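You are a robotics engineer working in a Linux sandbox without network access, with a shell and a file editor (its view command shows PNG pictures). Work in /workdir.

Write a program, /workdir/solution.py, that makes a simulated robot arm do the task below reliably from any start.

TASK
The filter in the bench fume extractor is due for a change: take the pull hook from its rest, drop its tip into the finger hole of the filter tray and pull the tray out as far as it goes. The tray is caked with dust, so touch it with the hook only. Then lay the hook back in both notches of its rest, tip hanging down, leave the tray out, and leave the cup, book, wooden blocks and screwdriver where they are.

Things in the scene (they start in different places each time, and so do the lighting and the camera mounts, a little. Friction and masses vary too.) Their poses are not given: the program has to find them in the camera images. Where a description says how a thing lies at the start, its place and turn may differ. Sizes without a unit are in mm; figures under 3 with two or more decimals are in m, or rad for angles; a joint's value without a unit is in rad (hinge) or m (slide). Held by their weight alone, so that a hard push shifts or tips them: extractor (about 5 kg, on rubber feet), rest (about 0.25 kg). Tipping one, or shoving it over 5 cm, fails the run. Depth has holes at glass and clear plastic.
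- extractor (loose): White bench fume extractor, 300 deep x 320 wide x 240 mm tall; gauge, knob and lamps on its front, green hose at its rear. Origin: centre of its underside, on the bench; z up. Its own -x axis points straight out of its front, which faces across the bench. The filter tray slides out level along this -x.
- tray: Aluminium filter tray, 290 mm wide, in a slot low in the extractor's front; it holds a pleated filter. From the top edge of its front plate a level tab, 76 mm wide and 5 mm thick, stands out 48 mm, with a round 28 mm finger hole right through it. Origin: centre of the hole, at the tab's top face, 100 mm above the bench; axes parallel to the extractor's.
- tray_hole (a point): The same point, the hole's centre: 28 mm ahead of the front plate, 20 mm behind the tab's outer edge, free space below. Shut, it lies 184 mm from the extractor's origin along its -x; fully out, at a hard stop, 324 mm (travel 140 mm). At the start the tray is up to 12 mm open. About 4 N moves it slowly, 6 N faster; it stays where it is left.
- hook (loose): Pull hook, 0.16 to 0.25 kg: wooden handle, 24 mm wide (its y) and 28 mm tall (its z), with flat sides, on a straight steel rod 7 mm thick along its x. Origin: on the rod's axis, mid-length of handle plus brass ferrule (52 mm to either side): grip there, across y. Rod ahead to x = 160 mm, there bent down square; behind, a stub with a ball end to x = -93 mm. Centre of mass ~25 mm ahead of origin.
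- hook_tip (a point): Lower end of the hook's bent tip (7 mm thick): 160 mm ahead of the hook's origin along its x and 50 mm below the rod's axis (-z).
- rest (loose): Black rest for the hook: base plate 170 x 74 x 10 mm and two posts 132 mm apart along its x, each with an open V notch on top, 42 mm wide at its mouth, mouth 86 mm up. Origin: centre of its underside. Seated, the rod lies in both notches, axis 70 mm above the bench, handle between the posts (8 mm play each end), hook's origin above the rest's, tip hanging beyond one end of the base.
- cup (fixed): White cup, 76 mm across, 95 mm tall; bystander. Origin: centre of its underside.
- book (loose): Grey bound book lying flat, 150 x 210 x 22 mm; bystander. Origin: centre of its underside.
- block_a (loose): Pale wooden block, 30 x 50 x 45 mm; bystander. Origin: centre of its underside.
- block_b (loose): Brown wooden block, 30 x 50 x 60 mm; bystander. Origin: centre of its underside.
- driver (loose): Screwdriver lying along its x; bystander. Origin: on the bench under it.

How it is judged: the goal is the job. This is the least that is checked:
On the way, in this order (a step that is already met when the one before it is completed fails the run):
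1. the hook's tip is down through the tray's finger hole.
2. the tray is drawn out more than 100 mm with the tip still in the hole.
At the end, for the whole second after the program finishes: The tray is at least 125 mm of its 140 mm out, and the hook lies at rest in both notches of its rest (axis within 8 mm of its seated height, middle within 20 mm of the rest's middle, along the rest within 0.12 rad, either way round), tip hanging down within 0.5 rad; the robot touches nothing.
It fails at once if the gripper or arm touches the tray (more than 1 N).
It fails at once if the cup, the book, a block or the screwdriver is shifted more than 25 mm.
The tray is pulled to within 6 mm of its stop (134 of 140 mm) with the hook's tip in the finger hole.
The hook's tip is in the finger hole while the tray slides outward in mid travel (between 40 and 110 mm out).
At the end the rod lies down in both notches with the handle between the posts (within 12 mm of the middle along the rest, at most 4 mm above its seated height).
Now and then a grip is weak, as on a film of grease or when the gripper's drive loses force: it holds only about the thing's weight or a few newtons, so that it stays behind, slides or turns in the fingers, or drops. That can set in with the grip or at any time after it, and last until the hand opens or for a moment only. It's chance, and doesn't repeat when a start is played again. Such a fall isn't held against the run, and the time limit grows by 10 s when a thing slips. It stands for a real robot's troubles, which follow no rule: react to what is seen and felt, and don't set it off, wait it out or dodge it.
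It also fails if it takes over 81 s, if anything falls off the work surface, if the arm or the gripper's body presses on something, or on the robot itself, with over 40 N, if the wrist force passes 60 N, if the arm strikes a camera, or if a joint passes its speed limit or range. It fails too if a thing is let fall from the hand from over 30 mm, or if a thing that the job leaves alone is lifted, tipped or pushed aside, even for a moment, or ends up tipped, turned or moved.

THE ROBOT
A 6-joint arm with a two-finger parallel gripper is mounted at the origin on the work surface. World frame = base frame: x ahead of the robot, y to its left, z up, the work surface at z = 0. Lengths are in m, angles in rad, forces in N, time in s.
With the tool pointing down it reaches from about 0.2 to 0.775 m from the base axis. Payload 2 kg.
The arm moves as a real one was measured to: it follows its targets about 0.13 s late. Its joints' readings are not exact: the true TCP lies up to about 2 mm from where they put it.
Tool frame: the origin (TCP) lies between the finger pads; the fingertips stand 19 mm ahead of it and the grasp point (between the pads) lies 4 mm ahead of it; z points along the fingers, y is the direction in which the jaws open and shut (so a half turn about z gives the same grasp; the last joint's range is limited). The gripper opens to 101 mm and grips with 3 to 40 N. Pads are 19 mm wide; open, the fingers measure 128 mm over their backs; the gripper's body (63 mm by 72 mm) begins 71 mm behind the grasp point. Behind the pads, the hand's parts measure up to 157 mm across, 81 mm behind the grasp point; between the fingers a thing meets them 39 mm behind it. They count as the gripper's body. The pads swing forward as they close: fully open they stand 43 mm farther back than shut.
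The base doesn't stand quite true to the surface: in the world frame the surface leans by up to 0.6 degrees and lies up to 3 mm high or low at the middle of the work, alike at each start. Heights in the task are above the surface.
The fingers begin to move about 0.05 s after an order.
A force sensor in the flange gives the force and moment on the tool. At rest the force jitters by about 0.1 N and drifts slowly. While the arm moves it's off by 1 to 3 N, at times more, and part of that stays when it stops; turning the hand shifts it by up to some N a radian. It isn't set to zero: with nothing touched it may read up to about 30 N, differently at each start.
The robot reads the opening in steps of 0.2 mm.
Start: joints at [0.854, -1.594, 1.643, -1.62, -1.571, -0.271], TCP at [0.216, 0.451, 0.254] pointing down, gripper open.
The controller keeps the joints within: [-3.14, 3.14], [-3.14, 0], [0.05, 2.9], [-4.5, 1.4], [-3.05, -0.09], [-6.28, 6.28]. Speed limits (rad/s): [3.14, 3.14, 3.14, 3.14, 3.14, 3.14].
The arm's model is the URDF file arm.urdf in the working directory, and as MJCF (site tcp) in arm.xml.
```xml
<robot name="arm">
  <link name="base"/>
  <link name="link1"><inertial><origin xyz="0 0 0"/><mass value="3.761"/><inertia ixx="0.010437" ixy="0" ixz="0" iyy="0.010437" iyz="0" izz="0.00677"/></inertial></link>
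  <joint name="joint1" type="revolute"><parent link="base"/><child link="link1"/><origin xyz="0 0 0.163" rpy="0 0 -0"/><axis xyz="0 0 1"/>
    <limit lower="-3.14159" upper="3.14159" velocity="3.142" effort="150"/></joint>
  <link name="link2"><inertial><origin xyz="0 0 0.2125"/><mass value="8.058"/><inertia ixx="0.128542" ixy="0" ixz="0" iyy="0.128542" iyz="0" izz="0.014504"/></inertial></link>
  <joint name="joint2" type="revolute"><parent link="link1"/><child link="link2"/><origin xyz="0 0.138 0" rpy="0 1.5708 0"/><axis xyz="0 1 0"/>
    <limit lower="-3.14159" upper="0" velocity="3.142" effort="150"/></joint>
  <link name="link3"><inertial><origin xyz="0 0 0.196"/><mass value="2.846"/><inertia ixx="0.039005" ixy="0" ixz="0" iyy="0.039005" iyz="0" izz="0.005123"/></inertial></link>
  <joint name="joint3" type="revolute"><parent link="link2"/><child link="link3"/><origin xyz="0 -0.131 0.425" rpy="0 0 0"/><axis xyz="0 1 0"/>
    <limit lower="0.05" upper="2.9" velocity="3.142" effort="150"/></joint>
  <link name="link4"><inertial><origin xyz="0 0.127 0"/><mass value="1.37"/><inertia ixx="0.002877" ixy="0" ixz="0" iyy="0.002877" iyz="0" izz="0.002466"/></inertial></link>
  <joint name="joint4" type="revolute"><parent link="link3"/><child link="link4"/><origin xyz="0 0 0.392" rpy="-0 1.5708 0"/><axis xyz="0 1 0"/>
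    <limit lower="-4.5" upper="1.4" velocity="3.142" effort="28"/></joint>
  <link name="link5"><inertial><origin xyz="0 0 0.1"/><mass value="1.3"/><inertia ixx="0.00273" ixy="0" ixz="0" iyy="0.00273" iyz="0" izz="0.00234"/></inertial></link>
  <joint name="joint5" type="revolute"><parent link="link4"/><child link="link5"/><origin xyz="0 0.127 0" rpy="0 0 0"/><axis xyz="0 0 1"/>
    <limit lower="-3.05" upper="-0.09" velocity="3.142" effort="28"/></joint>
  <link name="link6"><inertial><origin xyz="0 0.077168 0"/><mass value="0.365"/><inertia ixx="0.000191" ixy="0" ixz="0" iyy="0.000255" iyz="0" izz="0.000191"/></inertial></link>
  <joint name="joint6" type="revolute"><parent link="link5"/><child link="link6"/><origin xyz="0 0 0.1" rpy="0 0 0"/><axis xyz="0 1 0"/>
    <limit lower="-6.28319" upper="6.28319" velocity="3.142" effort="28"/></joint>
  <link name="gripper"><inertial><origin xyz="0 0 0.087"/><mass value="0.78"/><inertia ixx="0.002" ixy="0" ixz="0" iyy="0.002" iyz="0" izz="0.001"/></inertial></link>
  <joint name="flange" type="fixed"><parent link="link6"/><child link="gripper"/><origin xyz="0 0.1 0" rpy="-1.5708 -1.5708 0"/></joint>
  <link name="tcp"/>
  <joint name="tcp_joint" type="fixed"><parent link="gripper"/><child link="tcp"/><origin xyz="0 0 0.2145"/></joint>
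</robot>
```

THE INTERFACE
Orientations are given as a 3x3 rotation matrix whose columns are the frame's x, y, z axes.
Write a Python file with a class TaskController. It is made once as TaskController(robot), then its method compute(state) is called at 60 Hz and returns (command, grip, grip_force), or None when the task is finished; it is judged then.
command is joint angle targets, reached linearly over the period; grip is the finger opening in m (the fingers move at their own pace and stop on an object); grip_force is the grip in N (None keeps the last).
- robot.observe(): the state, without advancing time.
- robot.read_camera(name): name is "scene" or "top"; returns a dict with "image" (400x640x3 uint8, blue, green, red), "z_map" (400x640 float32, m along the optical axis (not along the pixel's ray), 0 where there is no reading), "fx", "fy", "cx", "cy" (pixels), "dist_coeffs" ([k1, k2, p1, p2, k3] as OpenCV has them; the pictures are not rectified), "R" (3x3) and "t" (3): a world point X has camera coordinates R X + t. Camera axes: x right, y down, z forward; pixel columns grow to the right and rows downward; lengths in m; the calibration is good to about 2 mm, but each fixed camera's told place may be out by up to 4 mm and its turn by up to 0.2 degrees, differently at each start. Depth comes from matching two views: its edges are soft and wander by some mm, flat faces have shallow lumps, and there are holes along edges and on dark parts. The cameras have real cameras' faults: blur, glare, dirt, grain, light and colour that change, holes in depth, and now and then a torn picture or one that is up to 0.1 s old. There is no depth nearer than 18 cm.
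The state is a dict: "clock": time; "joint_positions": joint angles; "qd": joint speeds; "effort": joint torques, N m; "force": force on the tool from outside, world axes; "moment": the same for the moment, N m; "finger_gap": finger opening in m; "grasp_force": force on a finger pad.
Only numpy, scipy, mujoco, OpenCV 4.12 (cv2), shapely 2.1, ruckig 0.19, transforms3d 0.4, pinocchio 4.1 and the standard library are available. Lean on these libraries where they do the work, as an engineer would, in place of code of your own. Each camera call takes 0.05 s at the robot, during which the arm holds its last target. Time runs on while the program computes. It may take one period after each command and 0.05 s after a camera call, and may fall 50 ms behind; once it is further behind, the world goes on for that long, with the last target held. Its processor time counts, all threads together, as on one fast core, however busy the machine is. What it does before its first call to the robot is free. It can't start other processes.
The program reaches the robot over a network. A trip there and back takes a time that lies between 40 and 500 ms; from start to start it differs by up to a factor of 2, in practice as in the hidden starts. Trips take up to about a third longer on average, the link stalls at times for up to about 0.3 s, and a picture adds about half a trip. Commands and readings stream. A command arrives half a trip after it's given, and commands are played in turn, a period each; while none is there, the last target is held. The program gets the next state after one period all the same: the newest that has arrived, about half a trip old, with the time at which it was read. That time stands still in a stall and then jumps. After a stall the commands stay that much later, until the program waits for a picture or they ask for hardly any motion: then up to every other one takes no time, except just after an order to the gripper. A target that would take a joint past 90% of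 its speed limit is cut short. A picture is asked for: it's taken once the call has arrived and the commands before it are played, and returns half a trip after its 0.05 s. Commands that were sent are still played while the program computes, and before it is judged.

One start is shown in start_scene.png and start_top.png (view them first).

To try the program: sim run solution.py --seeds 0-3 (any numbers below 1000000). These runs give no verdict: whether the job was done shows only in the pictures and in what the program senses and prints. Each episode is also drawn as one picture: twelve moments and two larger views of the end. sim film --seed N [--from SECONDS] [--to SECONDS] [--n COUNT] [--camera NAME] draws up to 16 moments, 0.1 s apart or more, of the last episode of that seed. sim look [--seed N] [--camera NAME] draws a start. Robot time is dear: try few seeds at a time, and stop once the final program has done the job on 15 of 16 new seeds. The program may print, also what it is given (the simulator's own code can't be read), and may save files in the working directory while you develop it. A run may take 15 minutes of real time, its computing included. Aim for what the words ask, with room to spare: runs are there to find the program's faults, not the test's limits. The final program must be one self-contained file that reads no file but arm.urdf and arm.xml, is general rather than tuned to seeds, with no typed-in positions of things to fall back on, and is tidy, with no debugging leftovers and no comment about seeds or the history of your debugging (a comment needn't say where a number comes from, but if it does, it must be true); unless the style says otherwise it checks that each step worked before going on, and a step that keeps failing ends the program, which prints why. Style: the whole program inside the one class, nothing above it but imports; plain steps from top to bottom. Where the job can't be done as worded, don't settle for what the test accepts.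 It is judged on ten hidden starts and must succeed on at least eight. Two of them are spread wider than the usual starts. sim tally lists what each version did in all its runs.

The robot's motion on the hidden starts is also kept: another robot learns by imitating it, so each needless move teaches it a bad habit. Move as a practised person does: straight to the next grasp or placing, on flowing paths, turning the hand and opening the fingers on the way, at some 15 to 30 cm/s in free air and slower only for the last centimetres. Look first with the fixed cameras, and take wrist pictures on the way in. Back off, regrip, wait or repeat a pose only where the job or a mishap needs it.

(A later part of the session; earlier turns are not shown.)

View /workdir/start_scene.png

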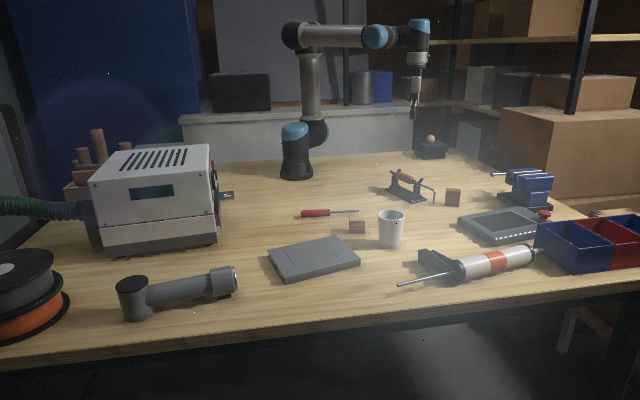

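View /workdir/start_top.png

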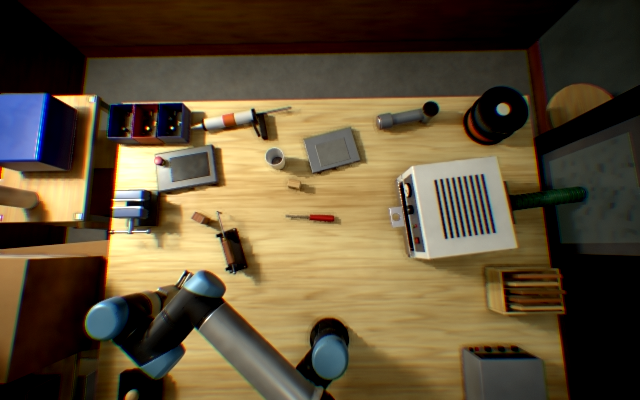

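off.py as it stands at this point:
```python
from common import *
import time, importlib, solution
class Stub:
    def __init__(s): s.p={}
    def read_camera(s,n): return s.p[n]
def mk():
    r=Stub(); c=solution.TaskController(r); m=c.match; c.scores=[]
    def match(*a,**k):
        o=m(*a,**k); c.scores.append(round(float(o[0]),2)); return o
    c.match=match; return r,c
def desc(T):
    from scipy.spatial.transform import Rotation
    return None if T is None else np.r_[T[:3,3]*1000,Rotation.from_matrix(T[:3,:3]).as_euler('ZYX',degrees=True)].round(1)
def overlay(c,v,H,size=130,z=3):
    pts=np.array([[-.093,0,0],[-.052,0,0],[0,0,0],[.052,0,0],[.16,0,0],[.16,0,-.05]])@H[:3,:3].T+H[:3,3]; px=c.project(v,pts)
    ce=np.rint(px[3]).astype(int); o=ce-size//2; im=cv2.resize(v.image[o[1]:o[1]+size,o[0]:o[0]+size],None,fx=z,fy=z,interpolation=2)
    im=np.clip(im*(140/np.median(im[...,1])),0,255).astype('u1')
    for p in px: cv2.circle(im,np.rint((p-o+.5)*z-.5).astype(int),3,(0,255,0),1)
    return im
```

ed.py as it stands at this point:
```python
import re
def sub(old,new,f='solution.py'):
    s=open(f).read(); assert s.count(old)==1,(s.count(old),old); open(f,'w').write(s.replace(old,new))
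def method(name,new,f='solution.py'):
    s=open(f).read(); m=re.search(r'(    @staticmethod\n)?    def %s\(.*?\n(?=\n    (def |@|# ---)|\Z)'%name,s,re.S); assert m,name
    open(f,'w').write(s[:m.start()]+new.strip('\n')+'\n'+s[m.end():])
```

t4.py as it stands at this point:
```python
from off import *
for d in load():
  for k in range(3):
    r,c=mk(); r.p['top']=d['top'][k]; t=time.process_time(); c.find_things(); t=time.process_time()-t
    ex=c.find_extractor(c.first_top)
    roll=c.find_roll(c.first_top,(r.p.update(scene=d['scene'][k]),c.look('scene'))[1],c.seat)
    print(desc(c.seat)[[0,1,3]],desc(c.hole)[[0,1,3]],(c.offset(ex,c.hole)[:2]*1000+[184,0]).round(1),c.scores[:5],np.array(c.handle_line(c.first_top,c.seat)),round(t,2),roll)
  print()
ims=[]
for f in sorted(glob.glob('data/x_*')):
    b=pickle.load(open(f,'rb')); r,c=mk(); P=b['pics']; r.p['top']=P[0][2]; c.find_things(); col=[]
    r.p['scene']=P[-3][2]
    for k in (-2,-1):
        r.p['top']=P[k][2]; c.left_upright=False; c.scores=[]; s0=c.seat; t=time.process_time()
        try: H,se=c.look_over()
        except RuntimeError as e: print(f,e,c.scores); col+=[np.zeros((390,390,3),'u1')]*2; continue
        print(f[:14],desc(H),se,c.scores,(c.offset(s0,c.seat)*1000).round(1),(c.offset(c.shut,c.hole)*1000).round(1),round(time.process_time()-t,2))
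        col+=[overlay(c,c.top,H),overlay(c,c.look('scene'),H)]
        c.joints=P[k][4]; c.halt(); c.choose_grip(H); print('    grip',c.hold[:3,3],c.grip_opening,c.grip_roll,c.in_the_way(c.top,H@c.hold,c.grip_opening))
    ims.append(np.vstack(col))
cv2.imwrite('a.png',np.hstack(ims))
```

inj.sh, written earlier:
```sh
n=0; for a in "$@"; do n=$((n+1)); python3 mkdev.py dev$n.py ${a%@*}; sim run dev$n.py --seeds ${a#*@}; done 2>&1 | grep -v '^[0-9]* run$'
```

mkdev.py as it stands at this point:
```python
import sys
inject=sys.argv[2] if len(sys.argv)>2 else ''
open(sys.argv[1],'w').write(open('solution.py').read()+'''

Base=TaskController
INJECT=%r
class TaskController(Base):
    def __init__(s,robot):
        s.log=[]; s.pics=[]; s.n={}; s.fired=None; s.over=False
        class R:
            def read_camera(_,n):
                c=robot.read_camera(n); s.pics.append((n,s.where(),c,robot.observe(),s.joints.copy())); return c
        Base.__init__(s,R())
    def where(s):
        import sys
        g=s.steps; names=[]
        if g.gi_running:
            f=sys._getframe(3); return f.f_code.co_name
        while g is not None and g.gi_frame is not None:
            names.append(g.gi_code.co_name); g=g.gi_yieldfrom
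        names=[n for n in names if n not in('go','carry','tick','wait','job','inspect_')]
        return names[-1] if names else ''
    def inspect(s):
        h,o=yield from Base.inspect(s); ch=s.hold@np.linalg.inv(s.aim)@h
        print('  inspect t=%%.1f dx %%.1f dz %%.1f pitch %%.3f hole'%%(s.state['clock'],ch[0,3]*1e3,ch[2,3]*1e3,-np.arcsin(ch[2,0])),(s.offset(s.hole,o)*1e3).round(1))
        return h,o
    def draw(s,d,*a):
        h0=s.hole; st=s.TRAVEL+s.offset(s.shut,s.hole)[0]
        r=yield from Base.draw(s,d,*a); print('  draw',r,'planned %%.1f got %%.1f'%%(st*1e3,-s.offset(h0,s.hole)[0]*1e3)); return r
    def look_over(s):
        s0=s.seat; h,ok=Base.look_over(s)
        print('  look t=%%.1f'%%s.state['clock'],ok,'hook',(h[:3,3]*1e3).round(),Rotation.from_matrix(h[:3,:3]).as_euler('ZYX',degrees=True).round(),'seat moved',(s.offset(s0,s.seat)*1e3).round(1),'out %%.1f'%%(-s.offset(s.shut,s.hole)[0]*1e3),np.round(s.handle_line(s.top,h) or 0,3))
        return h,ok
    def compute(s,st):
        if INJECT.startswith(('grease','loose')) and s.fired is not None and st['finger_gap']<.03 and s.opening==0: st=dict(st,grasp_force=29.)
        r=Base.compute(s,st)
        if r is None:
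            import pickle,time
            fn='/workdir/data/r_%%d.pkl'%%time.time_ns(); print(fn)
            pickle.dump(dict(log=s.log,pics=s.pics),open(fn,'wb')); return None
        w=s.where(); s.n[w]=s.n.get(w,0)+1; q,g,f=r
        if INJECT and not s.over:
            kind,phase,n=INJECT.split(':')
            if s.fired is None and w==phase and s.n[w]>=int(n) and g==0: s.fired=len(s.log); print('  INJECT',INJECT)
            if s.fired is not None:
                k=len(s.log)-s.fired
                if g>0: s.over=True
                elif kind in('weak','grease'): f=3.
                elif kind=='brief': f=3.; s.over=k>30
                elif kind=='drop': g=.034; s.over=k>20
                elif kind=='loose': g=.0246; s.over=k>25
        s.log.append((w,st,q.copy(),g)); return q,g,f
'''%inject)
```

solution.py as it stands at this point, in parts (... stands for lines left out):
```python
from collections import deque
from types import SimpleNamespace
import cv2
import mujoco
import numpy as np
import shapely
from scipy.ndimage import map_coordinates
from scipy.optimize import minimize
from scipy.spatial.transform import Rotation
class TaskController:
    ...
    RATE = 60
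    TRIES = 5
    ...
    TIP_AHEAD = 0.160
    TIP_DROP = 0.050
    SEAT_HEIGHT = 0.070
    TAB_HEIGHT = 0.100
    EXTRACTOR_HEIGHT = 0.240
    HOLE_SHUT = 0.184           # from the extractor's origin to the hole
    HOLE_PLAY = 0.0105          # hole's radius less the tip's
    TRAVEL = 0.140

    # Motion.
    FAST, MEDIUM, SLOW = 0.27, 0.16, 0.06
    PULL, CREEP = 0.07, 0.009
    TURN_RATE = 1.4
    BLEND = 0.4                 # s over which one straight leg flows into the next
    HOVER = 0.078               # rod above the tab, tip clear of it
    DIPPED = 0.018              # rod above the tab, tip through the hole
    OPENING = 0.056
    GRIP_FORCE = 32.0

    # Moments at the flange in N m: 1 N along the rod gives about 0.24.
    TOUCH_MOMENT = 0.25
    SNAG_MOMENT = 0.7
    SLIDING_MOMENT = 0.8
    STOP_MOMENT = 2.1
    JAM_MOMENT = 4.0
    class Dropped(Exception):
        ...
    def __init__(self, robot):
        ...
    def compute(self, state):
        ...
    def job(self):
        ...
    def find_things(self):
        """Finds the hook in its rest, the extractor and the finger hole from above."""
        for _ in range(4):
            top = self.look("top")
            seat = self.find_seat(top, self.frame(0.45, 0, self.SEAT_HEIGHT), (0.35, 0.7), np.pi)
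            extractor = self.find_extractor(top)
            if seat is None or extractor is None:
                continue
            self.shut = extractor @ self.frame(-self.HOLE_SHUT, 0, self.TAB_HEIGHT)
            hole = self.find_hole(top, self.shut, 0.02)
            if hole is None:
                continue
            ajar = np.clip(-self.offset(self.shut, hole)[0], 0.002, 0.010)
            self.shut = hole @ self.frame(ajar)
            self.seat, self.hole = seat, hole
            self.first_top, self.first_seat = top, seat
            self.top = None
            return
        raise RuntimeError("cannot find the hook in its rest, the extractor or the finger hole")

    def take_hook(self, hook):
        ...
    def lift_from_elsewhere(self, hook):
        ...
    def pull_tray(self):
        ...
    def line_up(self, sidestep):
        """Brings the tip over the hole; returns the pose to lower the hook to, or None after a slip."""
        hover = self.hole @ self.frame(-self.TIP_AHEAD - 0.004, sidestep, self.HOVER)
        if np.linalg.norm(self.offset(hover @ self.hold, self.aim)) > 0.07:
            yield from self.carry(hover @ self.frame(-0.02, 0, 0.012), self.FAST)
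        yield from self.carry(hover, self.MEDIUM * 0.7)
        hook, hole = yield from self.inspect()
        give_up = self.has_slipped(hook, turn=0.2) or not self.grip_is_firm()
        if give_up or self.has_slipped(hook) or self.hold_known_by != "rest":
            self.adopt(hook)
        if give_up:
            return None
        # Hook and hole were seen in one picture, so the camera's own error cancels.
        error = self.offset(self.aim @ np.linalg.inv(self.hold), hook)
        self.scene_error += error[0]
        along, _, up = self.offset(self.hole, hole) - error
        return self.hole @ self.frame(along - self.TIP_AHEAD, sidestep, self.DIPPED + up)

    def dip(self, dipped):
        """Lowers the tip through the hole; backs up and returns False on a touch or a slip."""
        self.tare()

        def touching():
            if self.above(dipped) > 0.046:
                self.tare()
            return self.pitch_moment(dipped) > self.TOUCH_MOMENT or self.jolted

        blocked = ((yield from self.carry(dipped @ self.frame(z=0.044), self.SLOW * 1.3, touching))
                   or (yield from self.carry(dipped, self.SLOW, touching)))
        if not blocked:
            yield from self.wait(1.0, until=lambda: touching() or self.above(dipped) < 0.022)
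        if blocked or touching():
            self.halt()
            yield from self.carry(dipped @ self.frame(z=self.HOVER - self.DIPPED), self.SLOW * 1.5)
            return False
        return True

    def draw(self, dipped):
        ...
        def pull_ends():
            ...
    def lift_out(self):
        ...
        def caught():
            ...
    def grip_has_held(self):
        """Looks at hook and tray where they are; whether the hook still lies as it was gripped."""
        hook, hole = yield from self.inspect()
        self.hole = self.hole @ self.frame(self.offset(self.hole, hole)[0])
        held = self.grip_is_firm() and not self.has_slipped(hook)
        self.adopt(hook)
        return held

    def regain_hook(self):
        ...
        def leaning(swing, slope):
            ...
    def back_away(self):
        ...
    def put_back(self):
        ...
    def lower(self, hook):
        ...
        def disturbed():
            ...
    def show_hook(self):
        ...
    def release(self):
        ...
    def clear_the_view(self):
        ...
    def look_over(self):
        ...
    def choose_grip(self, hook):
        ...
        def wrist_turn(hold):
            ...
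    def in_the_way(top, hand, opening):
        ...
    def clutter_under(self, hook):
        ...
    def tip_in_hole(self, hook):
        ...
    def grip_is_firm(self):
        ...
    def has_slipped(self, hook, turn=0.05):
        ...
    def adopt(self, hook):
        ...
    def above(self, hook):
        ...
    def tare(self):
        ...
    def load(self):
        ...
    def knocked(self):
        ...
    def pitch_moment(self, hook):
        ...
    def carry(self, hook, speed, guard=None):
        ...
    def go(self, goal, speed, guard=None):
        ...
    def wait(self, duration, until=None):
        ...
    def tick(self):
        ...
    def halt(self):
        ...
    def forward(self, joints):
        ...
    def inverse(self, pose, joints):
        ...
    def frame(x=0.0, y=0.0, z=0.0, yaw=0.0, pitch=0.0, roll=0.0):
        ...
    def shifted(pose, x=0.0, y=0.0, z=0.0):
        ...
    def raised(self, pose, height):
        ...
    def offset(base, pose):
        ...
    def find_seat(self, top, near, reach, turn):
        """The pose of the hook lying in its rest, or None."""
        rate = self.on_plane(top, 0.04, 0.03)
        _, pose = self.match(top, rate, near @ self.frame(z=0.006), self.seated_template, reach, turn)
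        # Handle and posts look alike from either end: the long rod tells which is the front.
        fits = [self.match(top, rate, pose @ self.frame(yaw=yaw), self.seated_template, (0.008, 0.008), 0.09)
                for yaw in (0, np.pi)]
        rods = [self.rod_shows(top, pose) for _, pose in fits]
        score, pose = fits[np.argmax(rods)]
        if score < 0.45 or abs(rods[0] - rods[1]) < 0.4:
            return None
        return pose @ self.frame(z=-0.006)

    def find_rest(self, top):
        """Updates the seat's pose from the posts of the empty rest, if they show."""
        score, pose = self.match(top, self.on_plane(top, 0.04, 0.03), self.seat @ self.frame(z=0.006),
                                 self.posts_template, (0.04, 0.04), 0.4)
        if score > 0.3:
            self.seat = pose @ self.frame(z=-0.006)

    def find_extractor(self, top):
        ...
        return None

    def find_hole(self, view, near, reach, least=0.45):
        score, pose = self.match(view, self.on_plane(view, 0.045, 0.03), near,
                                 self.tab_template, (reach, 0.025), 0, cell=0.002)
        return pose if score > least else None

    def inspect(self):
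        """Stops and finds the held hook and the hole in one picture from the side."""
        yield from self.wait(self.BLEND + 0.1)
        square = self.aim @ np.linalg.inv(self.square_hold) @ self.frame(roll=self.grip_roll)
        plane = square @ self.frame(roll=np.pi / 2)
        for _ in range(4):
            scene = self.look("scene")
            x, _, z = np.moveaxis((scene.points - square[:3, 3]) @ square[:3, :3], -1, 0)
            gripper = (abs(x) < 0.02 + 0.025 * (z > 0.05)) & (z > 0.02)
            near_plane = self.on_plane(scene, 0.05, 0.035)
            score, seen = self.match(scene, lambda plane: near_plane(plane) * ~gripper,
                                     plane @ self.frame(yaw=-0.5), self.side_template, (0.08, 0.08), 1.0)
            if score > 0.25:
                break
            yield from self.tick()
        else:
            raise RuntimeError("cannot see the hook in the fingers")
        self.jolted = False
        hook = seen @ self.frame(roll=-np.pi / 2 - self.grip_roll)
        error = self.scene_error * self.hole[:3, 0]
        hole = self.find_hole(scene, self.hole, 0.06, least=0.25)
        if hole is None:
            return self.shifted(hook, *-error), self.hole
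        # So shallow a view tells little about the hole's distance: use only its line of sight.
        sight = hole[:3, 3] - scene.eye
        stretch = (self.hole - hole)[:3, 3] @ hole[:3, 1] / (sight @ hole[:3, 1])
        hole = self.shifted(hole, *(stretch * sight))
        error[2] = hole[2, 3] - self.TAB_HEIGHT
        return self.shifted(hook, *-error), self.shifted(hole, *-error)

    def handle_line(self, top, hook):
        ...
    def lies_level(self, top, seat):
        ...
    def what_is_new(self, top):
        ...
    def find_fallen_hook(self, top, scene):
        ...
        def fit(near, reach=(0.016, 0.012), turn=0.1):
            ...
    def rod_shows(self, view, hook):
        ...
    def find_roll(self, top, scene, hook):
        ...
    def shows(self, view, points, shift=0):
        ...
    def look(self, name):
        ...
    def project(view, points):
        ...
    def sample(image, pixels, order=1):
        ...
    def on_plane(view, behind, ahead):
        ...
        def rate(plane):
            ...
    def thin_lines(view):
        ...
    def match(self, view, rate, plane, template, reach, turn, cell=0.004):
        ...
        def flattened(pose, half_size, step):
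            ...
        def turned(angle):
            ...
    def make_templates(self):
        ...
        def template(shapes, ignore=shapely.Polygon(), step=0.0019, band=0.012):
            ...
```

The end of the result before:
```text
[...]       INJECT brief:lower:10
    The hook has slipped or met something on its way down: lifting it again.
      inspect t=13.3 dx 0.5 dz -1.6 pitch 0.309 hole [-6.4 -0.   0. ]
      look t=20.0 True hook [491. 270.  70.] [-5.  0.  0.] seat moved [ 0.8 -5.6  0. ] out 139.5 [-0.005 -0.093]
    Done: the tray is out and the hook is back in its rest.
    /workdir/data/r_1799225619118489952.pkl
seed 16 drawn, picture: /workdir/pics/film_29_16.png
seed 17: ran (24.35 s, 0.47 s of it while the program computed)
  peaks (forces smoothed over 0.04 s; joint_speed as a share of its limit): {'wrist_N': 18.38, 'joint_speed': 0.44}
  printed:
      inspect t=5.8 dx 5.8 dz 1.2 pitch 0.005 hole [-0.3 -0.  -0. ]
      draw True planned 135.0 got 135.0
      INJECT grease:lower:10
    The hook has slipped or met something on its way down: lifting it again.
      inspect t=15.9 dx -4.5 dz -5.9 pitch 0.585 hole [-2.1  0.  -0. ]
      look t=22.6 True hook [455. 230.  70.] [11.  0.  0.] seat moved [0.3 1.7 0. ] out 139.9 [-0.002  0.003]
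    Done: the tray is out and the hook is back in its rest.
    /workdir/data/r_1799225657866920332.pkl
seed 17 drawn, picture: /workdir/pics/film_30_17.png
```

```bash
cd /workdir; cat > ve.py <<'E'
from off import *
import sys
fs=sorted(glob.glob('data/r_*'))[-int(sys.argv[1]):]
cols=[]
for f in fs:
    P=pickle.load(open(f,'rb'))['pics']; r,c=mk(); tops=[p[2] for p in P if p[0]=='top']; r.p['top']=tops[0]; c.find_things(); ims=[]
    for t in (tops[0],tops[-1]):
        r.p['top']=t; v=c.look('top'); pl=c.seat@c.frame(z=.008)
        x,y=np.mgrid[180:-115:-.7,50:-50:-.7]/1000; px=c.project(v,x[...,None]*pl[:3,0]+y[...,None]*pl[:3,1]+pl[:3,3]).astype('f4')
        im=cv2.remap(v.image,px,None,2); im=(255*np.clip(im/np.percentile(im,90)*.85,0,1)**.7).astype('u1')
        for X in (66,-66,160): im[int((180-X)/.7),::6]=(0,255,0)
        ims.append(im)
    r.p['top']=tops[0]; v0=c.look('top'); d=cv2.absdiff(*[np.clip(cv2.GaussianBlur(a.height,(0,0),1)*2500,0,255).astype('u1') for a in (v0,v)])[110:290,170:520]
    d=cv2.cvtColor(cv2.resize(d,(286,150)),8)
    cols.append(np.vstack([np.hstack(ims),d]))
while len(cols)%6: cols.append(cols[0]*0)
cv2.imwrite('a.png',np.vstack([np.hstack(cols[i:i+6]) for i in range(0,len(cols),6)]))
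E
python3 ve.py 11
```

View /workdir/a.png

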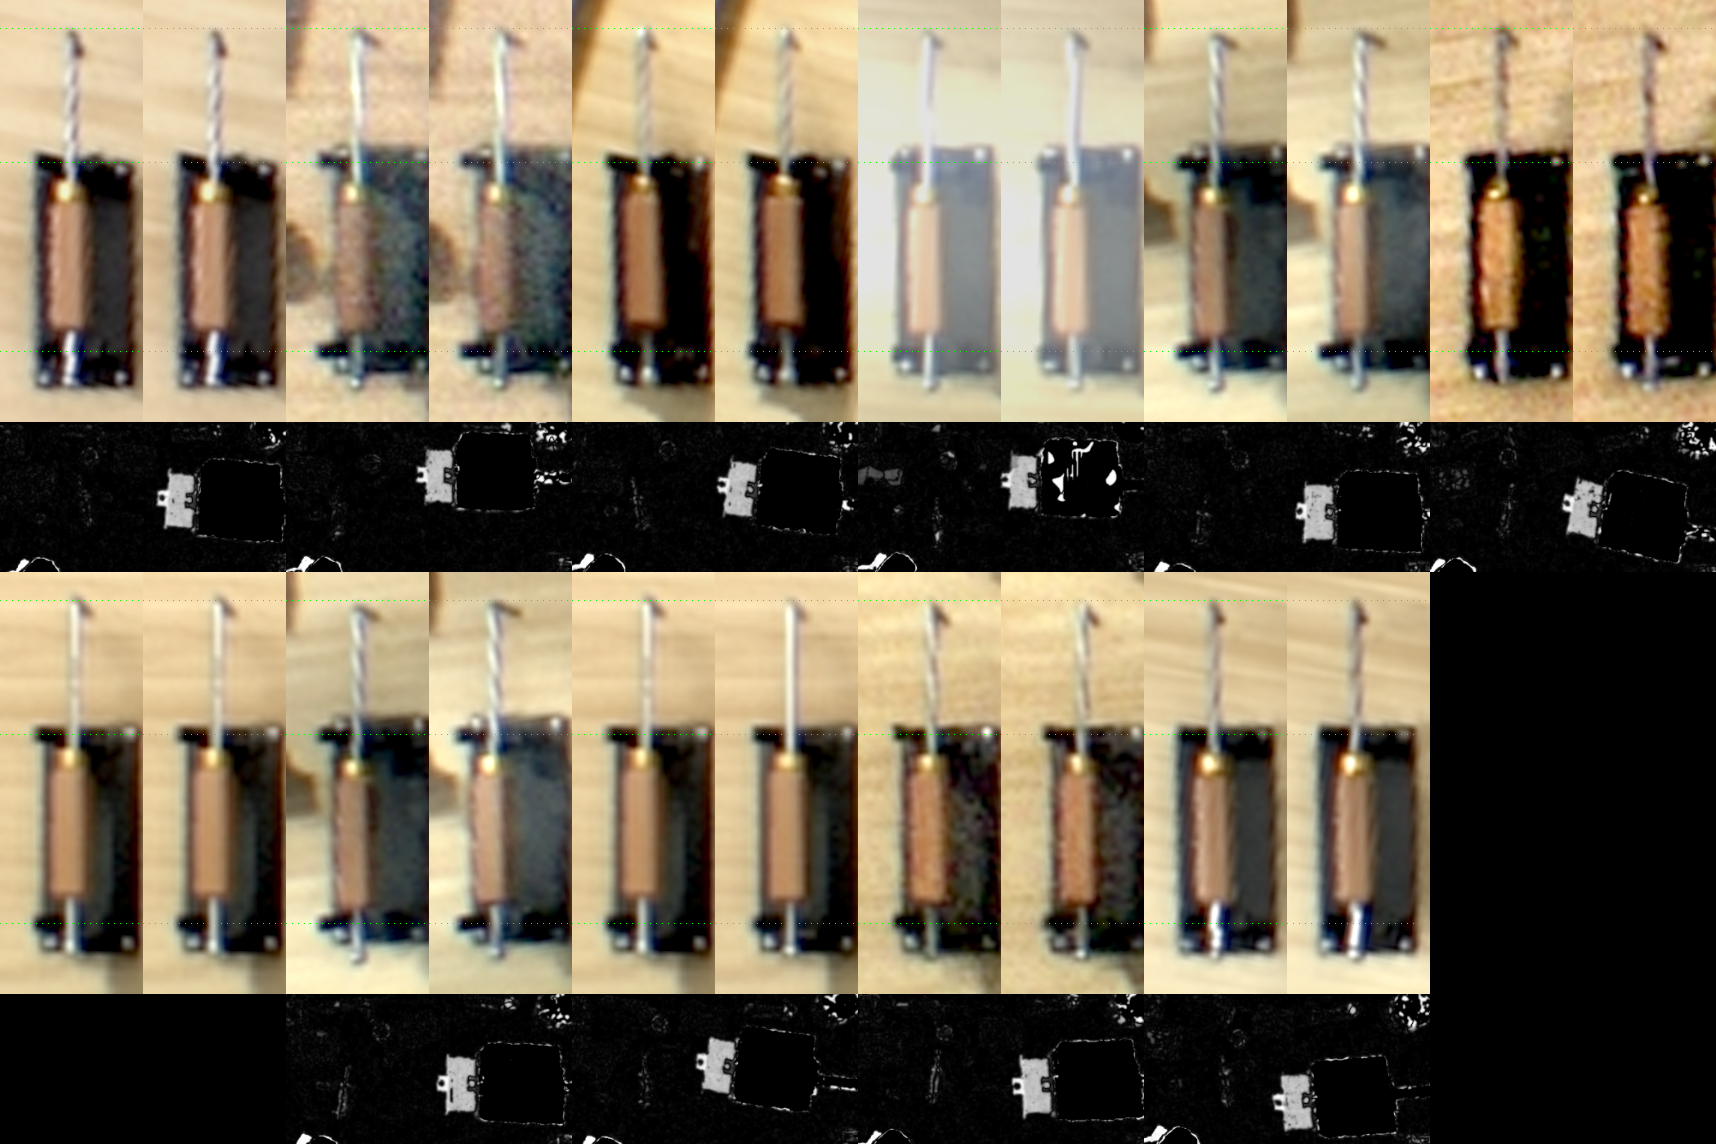

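```bash
cd /workdir; python3 - <<'E'
from ed import *
sub("""        rods = [self.rod_shows(top, pose) for _, pose in fits]
        score, pose = fits[np.argmax(rods)]
        if score < 0.45 or abs(rods[0] - rods[1]) < 0.4:
""","""        merits = [5 * score + self.rod_shows(top, pose) for score, pose in fits]
        score, pose = fits[np.argmax(merits)]
        if score < 0.4 or abs(merits[0] - merits[1]) < 0.4:
""")
sub("""        for _ in range(4):
            top = self.look("top")""","""        for _ in range(8):
            top = self.look("top")""")
sub("DIPPED = 0.018","DIPPED = 0.020")
sub("def inspect(self):","def inspect(self, reach=0.016):")
sub("self.find_hole(scene, self.hole, 0.06, least=0.25)","self.find_hole(scene, self.hole, reach, least=0.28)")
sub("""        hook, hole = yield from self.inspect()
        self.hole =""","""        hook, hole = yield from self.inspect(reach=0.06)
        self.hole =""")
sub("self.above(dipped) > 0.046","self.above(dipped) > 0.044")
sub("dipped @ self.frame(z=0.044)","dipped @ self.frame(z=0.042)")
sub("self.above(dipped) < 0.022","self.above(dipped) < 0.02")
sub("def inspect(s):\n        h,o=yield from Base.inspect(s)","def inspect(s,**k):\n        h,o=yield from Base.inspect(s,**k)",'mkdev.py')
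sub("r=yield from Base.draw(s,d,*a); print('  draw',r,'planned %%.1f got %%.1f'%%(st*1e3,-s.offset(h0,s.hole)[0]*1e3))","r=yield from Base.draw(s,d,*a); print('  draw',r,'planned %%.1f got %%.1f'%%(st*1e3,((d@s.hold)[:3,3]-s.tcp[:3,3])@d[:3,0]*1e3-10.5))",'mkdev.py')
E
python3 mkdev.py dev.py; sim run dev.py --seeds 20-27 | grep -v -e drawn -e printed
```

```text
seed 20: ran (18.87 s, 0.43 s of it while the program computed)
  peaks (forces smoothed over 0.04 s; joint_speed as a share of its limit): {'wrist_N': 17.03, 'joint_speed': 0.36}
      inspect t=6.2 dx -1.6 dz -1.1 pitch 0.005 hole [-7.9 -0.   0. ]
      draw True planned 137.9 got 135.1
      look t=17.1 True hook [509. 175.  70.] [5. 0. 0.] seat moved [ 0.  -2.7  0. ] out 140.0 [-0.005 -0.029]
    Done: the tray is out and the hook is back in its rest.
    /workdir/data/r_1799225741855845015.pkl
seed 21: ran (18.27 s, 0.42 s of it while the program computed)
  peaks (forces smoothed over 0.04 s; joint_speed as a share of its limit): {'wrist_N': 16.02, 'joint_speed': 0.41}
      inspect t=6.1 dx -1.6 dz 1.8 pitch 0.011 hole [0.2 0.  0. ]
      draw True planned 132.8 got 128.2
      look t=16.5 True hook [417. 209.  70.] [18.  0.  0.] seat moved [0.4 1.2 0. ] out 141.6 [0.002 0.095]
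    Done: the tray is out and the hook is back in its rest.
    /workdir/data/r_1799225739140886669.pkl
seed 22: ran (19.37 s, 0.42 s of it while the program computed)
  peaks (forces smoothed over 0.04 s; joint_speed as a share of its limit): {'wrist_N': 20.19, 'joint_speed': 0.27}
      inspect t=6.4 dx 0.6 dz -2.6 pitch -0.016 hole [-4.3  0.  -0. ]
      draw True planned 134.1 got 133.4
      look t=17.5 True hook [504. 347.  70.] [-16.   0.   0.] seat moved [-0.3 -5.4  0. ] out 140.7 [-0.004  0.053]
    Done: the tray is out and the hook is back in its rest.
    /workdir/data/r_1799225740641155025.pkl
seed 23: ran (18.79 s, 0.42 s of it while the program computed)
  peaks (forces smoothed over 0.04 s; joint_speed as a share of its limit): {'wrist_N': 21.76, 'joint_speed': 0.33}
      inspect t=6.0 dx -0.9 dz -0.3 pitch -0.006 hole [-4.5 -0.  -0. ]
      draw True planned 133.8 got 131.4
      look t=16.9 True hook [439. 301.  70.] [8. 0. 0.] seat moved [-2.6 -3.5  0. ] out 139.7 [-0.002 -0.024]
    Done: the tray is out and the hook is back in its rest.
    /workdir/data/r_1799225740256105461.pkl
seed 24: ran (18.71 s, 0.41 s of it while the program computed)
  peaks (forces smoothed over 0.04 s; joint_speed as a share of its limit): {'wrist_N': 17.66, 'joint_speed': 0.3}
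      inspect t=6.0 dx 4.6 dz -0.3 pitch 0.012 hole [ 4.7  0.  -0. ]
      draw True planned 131.8 got 134.4
      look t=16.9 True hook [434. 418.  70.] [10.  0.  0.] seat moved [1.5 0.8 0. ] out 140.8 [-0.001  0.03 ]
    Done: the tray is out and the hook is back in its rest.
    /workdir/data/r_1799225766416875074.pkl
seed 25: ran (18.77 s, 0.41 s of it while the program computed)
  peaks (forces smoothed over 0.04 s; joint_speed as a share of its limit): {'wrist_N': 20.83, 'joint_speed': 0.34}
      inspect t=5.8 dx 4.3 dz -1.9 pitch 0.002 hole [-0.4 -0.   0. ]
      draw True planned 138.0 got 138.4
      look t=16.8 True hook [453. 269.  70.] [-12.   0.   0.] seat moved [-1.6 -3.4  0. ] out 140.3 [-0.003 -0.079]
    Done: the tray is out and the hook is back in its rest.
    /workdir/data/r_1799225767451991466.pkl
seed 26: ran (17.2 s, 0.42 s of it while the program computed)
  peaks (forces smoothed over 0.04 s; joint_speed as a share of its limit): {'wrist_N': 16.95, 'joint_speed': 0.33}
      inspect t=5.5 dx 6.2 dz 0.4 pitch 0.007 hole [ 2.3 -0.   0. ]
      draw True planned 130.0 got 126.4
      look t=15.5 True hook [432. 315.  70.] [3. 0. 0.] seat moved [ 0.5 -2.1  0. ] out 138.3 [-0.002  0.028]
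    Done: the tray is out and the hook is back in its rest.
    /workdir/data/r_1799225766285615348.pkl
seed 27: ran (19.22 s, 0.43 s of it while the program computed)
  peaks (forces smoothed over 0.04 s; joint_speed as a share of its limit): {'wrist_N': 17.56, 'joint_speed': 0.39}
      inspect t=6.0 dx -1.8 dz -0.8 pitch 0.001 hole [-5.9 -0.   0. ]
      draw True planned 138.0 got 140.0
      look t=17.4 True hook [496. 262.  70.] [-2.  0.  0.] seat moved [ 0.7 -5.3  0. ] out 142.0 [-0.004 -0.1  ]
    Done: the tray is out and the hook is back in its rest.
    /workdir/data/r_1799225768771757733.pkl
8 run
```

```bash
cd /workdir; python3 - <<'E'
from ed import *
sub("""        rate = self.on_plane(top, 0.04, 0.03)
        _, pose = self.match(top, rate, near @ self.frame(z=0.006), self""","""        rate = self.on_plane(top, 0.034, 0.036)
        _, pose = self.match(top, rate, near, self""")
sub("""            return None
        return pose @ self.frame(z=-0.006)""","""            return None
        return pose""")
sub("self.on_plane(top, 0.04, 0.03), self.seat @ self.frame(z=0.006),","self.on_plane(top, 0.034, 0.036), self.seat,")
sub("self.seat = pose @ self.frame(z=-0.006)","self.seat = pose")
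sub("    def inspect(s,**k):","""    def find_things(s):
        Base.find_things(s)
        if INJECT.startswith('miss'): s.hole=s.hole@s.frame(0,-.015)
    def inspect(s,**k):""",'mkdev.py')
E
python3 t4.py | cut -c1-150 | awk 'NR%4==1' | head -9; bash inj.sh drop:take_hook:160@30 drop:pull_tray:35@5 drop:draw:60@7 brief:pull_tray:10@31 miss:x:0@32 drop:lower:45@33 | grep -v printed
```

```text
[510.8 230.2  10.3] [ 567.1 -205.9  -90.8] [-2.9 -3.2] [0.61, 0.61, 0.55, 0.71, 0.7] [-0.0059 -0.072 ] 0.25 0.3490658503988659
[408.3 403.7   3. ] [ 420.5 -115.9  -84.1] [-4.   0.2] [0.62, 0.62, 0.53, 0.68, 0.73] [-0.0021 -0.0635] 0.27 0.0
[488.4 211.1  -7.1] [ 479.7 -229.5 -100. ] [-10.1  -0.2] [0.62, 0.62, 0.56, 0.72, 0.71] [-0.001  -0.0429] 0.27 0.0
[417.2 274.1   3.2] [ 575.5 -187.4 -101.3] [-9.8 -0.2] [0.62, 0.62, 0.56, 0.74, 0.69] [-0.0034 -0.0172] 0.28 0.0
[451.2 404.8 -15.5] [ 488.6 -174.2  -96.3] [-1.1 -0.1] [0.61, 0.61, 0.55, 0.69, 0.69] [-0.0039 -0.0425] 0.26 0.0
[465.6 244.7  -7.7] [ 505.8 -172.6 -101.2] [-8.8 -0.5] [0.6, 0.6, 0.53, 0.72, 0.71] [-0.005  -0.0433] 0.29 0.0
[450.6 289.8  14.6] [ 589.1 -238.3 -100.3] [-6.4 -0.3] [0.66, 0.66, 0.59, 0.69, 0.71] [-0.0042  0.0414] 0.28 0.0
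[490.1 227.3  12.3] [ 594.5 -186.6  -97. ] [-4.2  1. ] [0.63, 0.63, 0.57, 0.71, 0.68] [-0.0026  0.076 ] 0.3 0.0
data/x_back_17 [491.6 -20.7  42.4 -86.9 -24.6   0. ] False [0.65, 0.15, 0.15, 0.15, 0.41, 0.41, 0.41, 0.61] [ 0.3 -3.   0. ] [-122.3    0.6    0. ] 0.
seed 30: ran (18.58 s, 0.38 s of it while the program computed)
  peaks (forces smoothed over 0.04 s; joint_speed as a share of its limit): {'wrist_N': 19.67, 'joint_speed': 0.32}
      INJECT drop:take_hook:160
      inspect t=6.0 dx 2.8 dz -5.7 pitch -0.015 hole [-2.9  0.  -0. ]
      draw True planned 130.6 got 130.1
      look t=16.7 True hook [496. 271.  70.] [-2.  0.  0.] seat moved [-1.  -4.5  0. ] out 136.6 [-0.002  0.095]
    Done: the tray is out and the hook is back in its rest.
    /workdir/data/r_1799225836112235528.pkl
seed 30 drawn, picture: /workdir/pics/film_39_30.png
seed 5: ran (18.7 s, 0.39 s of it while the program computed)
  peaks (forces smoothed over 0.04 s; joint_speed as a share of its limit): {'wrist_N': 18.6, 'joint_speed': 0.35}
      inspect t=6.0 dx 4.9 dz 2.8 pitch 0.007 hole [ 4.2  0.  -0. ]
      draw True planned 138.0 got 141.1
      look t=16.9 True hook [451. 403.  70.] [-16.   0.   0.] seat moved [-0. -2.  0.] out 141.0 [-0.004 -0.05 ]
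    Done: the tray is out and the hook is back in its rest.
    /workdir/data/r_1799225863646648267.pkl
seed 5 drawn, picture: /workdir/pics/film_40_5.png
seed 7: ran (34.08 s, 0.74 s of it while the program computed)
  peaks (forces smoothed over 0.04 s; joint_speed as a share of its limit): {'wrist_N': 18.82, 'joint_speed': 0.39}
      inspect t=6.3 dx 1.4 dz -0.4 pitch -0.009 hole [-5.1  0.   0. ]
      INJECT drop:draw:60
      draw False planned 135.8 got 39.3
    The pull did not end at the stop: looking at the hook and the tray.
      inspect t=9.8 dx 44.2 dz -76.4 pitch -0.407 hole [20.4  0.   0. ]
    The grip has given way at the tray.
    The hook slipped out of the fingers.
      look t=13.1 False hook [619.   5.  42.] [-97. -25.   0.] seat moved [ 0.6 -0.   0. ] out 43.5 [-0.001 -0.023]
      inspect t=20.5 dx -5.3 dz -0.7 pitch -0.017 hole [-8.3  0.   0. ]
      draw True planned 96.5 got 92.7
      look t=32.1 True hook [491. 225.  70.] [12.  0.  0.] seat moved [-0.6 -2.3  0. ] out 140.2 [-0.003 -0.007]
    Done: the tray is out and the hook is back in its rest.
    /workdir/data/r_1799225910962072763.pkl
seed 7 drawn, picture: /workdir/pics/film_41_7.png
seed 31: ran (17.88 s, 0.39 s of it while the program computed)
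  peaks (forces smoothed over 0.04 s; joint_speed as a share of its limit): {'wrist_N': 25.54, 'joint_speed': 0.35}
      inspect t=5.7 dx -0.4 dz -4.1 pitch -0.003 hole [ 3.5 -0.  -0. ]
      draw True planned 130.8 got 130.5
      look t=16.0 True hook [354. 402.  70.] [-1.  0.  0.] seat moved [-1.  -0.1  0. ] out 140.5 [-0.003  0.033]
    Done: the tray is out and the hook is back in its rest.
    /workdir/data/r_1799225941124288468.pkl
seed 31 drawn, picture: /workdir/pics/film_42_31.png
seed 32: ran (38.08 s, 0.6 s of it while the program computed)
  peaks (forces smoothed over 0.04 s; joint_speed as a share of its limit): {'wrist_N': 25.54, 'joint_speed': 0.36}
      inspect t=6.1 dx 0.0 dz 4.5 pitch 0.005 hole [ 2. -0.  0.]
      draw False planned 130.0 got 16.2
    The pull did not end at the stop: looking at the hook and the tray.
      inspect t=9.2 dx 1.7 dz 2.1 pitch -0.207 hole [45.4 -0.   0. ]
    The grip has given way at the tray.
      look t=17.2 True hook [475. 317.  70.] [12.  0.  0.] seat moved [1.2 4.3 0. ] out 10.0 [-0.002 -0.023]
      inspect t=23.2 dx -4.6 dz -3.5 pitch 0.053 hole [ 3.4 -0.   0. ]
      draw True planned 130.0 got 132.7
      look t=36.0 True hook [474. 321.  70.] [11.  0.  0.] seat moved [-0.4  3.7  0. ] out 143.2 [-0.003 -0.033]
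    Done: the tray is out and the hook is back in its rest.
    /workdir/data/r_1799225997671975800.pkl
seed 32 drawn, picture: /workdir/pics/film_43_32.png
seed 33: ran (32.22 s, 0.74 s of it while the program computed)
  peaks (forces smoothed over 0.04 s; joint_speed as a share of its limit): {'wrist_N': 21.84, 'joint_speed': 0.34}
      inspect t=6.6 dx -5.4 dz -2.1 pitch 0.042 hole [-3.3  0.   0. ]
      draw True planned 137.5 got 137.4
      INJECT drop:lower:45
    The hook has slipped or met something on its way down: lifting it again.
    The hook slipped out of the fingers.
      look t=16.4 False hook [463. 115.  23.] [-59. -11.  -0.] seat moved [-0.   2.1  0. ] out 139.6 [0.    0.004]
      inspect t=23.3 dx 1.7 dz -2.1 pitch 0.030 hole [-0.4  0.   0. ]
      look t=30.3 True hook [396. 407.  70.] [-3.  0.  0.] seat moved [ 0.4 -2.3  0. ] out 139.3 [-0.005  0.006]
    Done: the tray is out and the hook is back in its rest.
    /workdir/data/r_1799226046479652029.pkl
seed 33 drawn, picture: /workdir/pics/film_44_33.png
```

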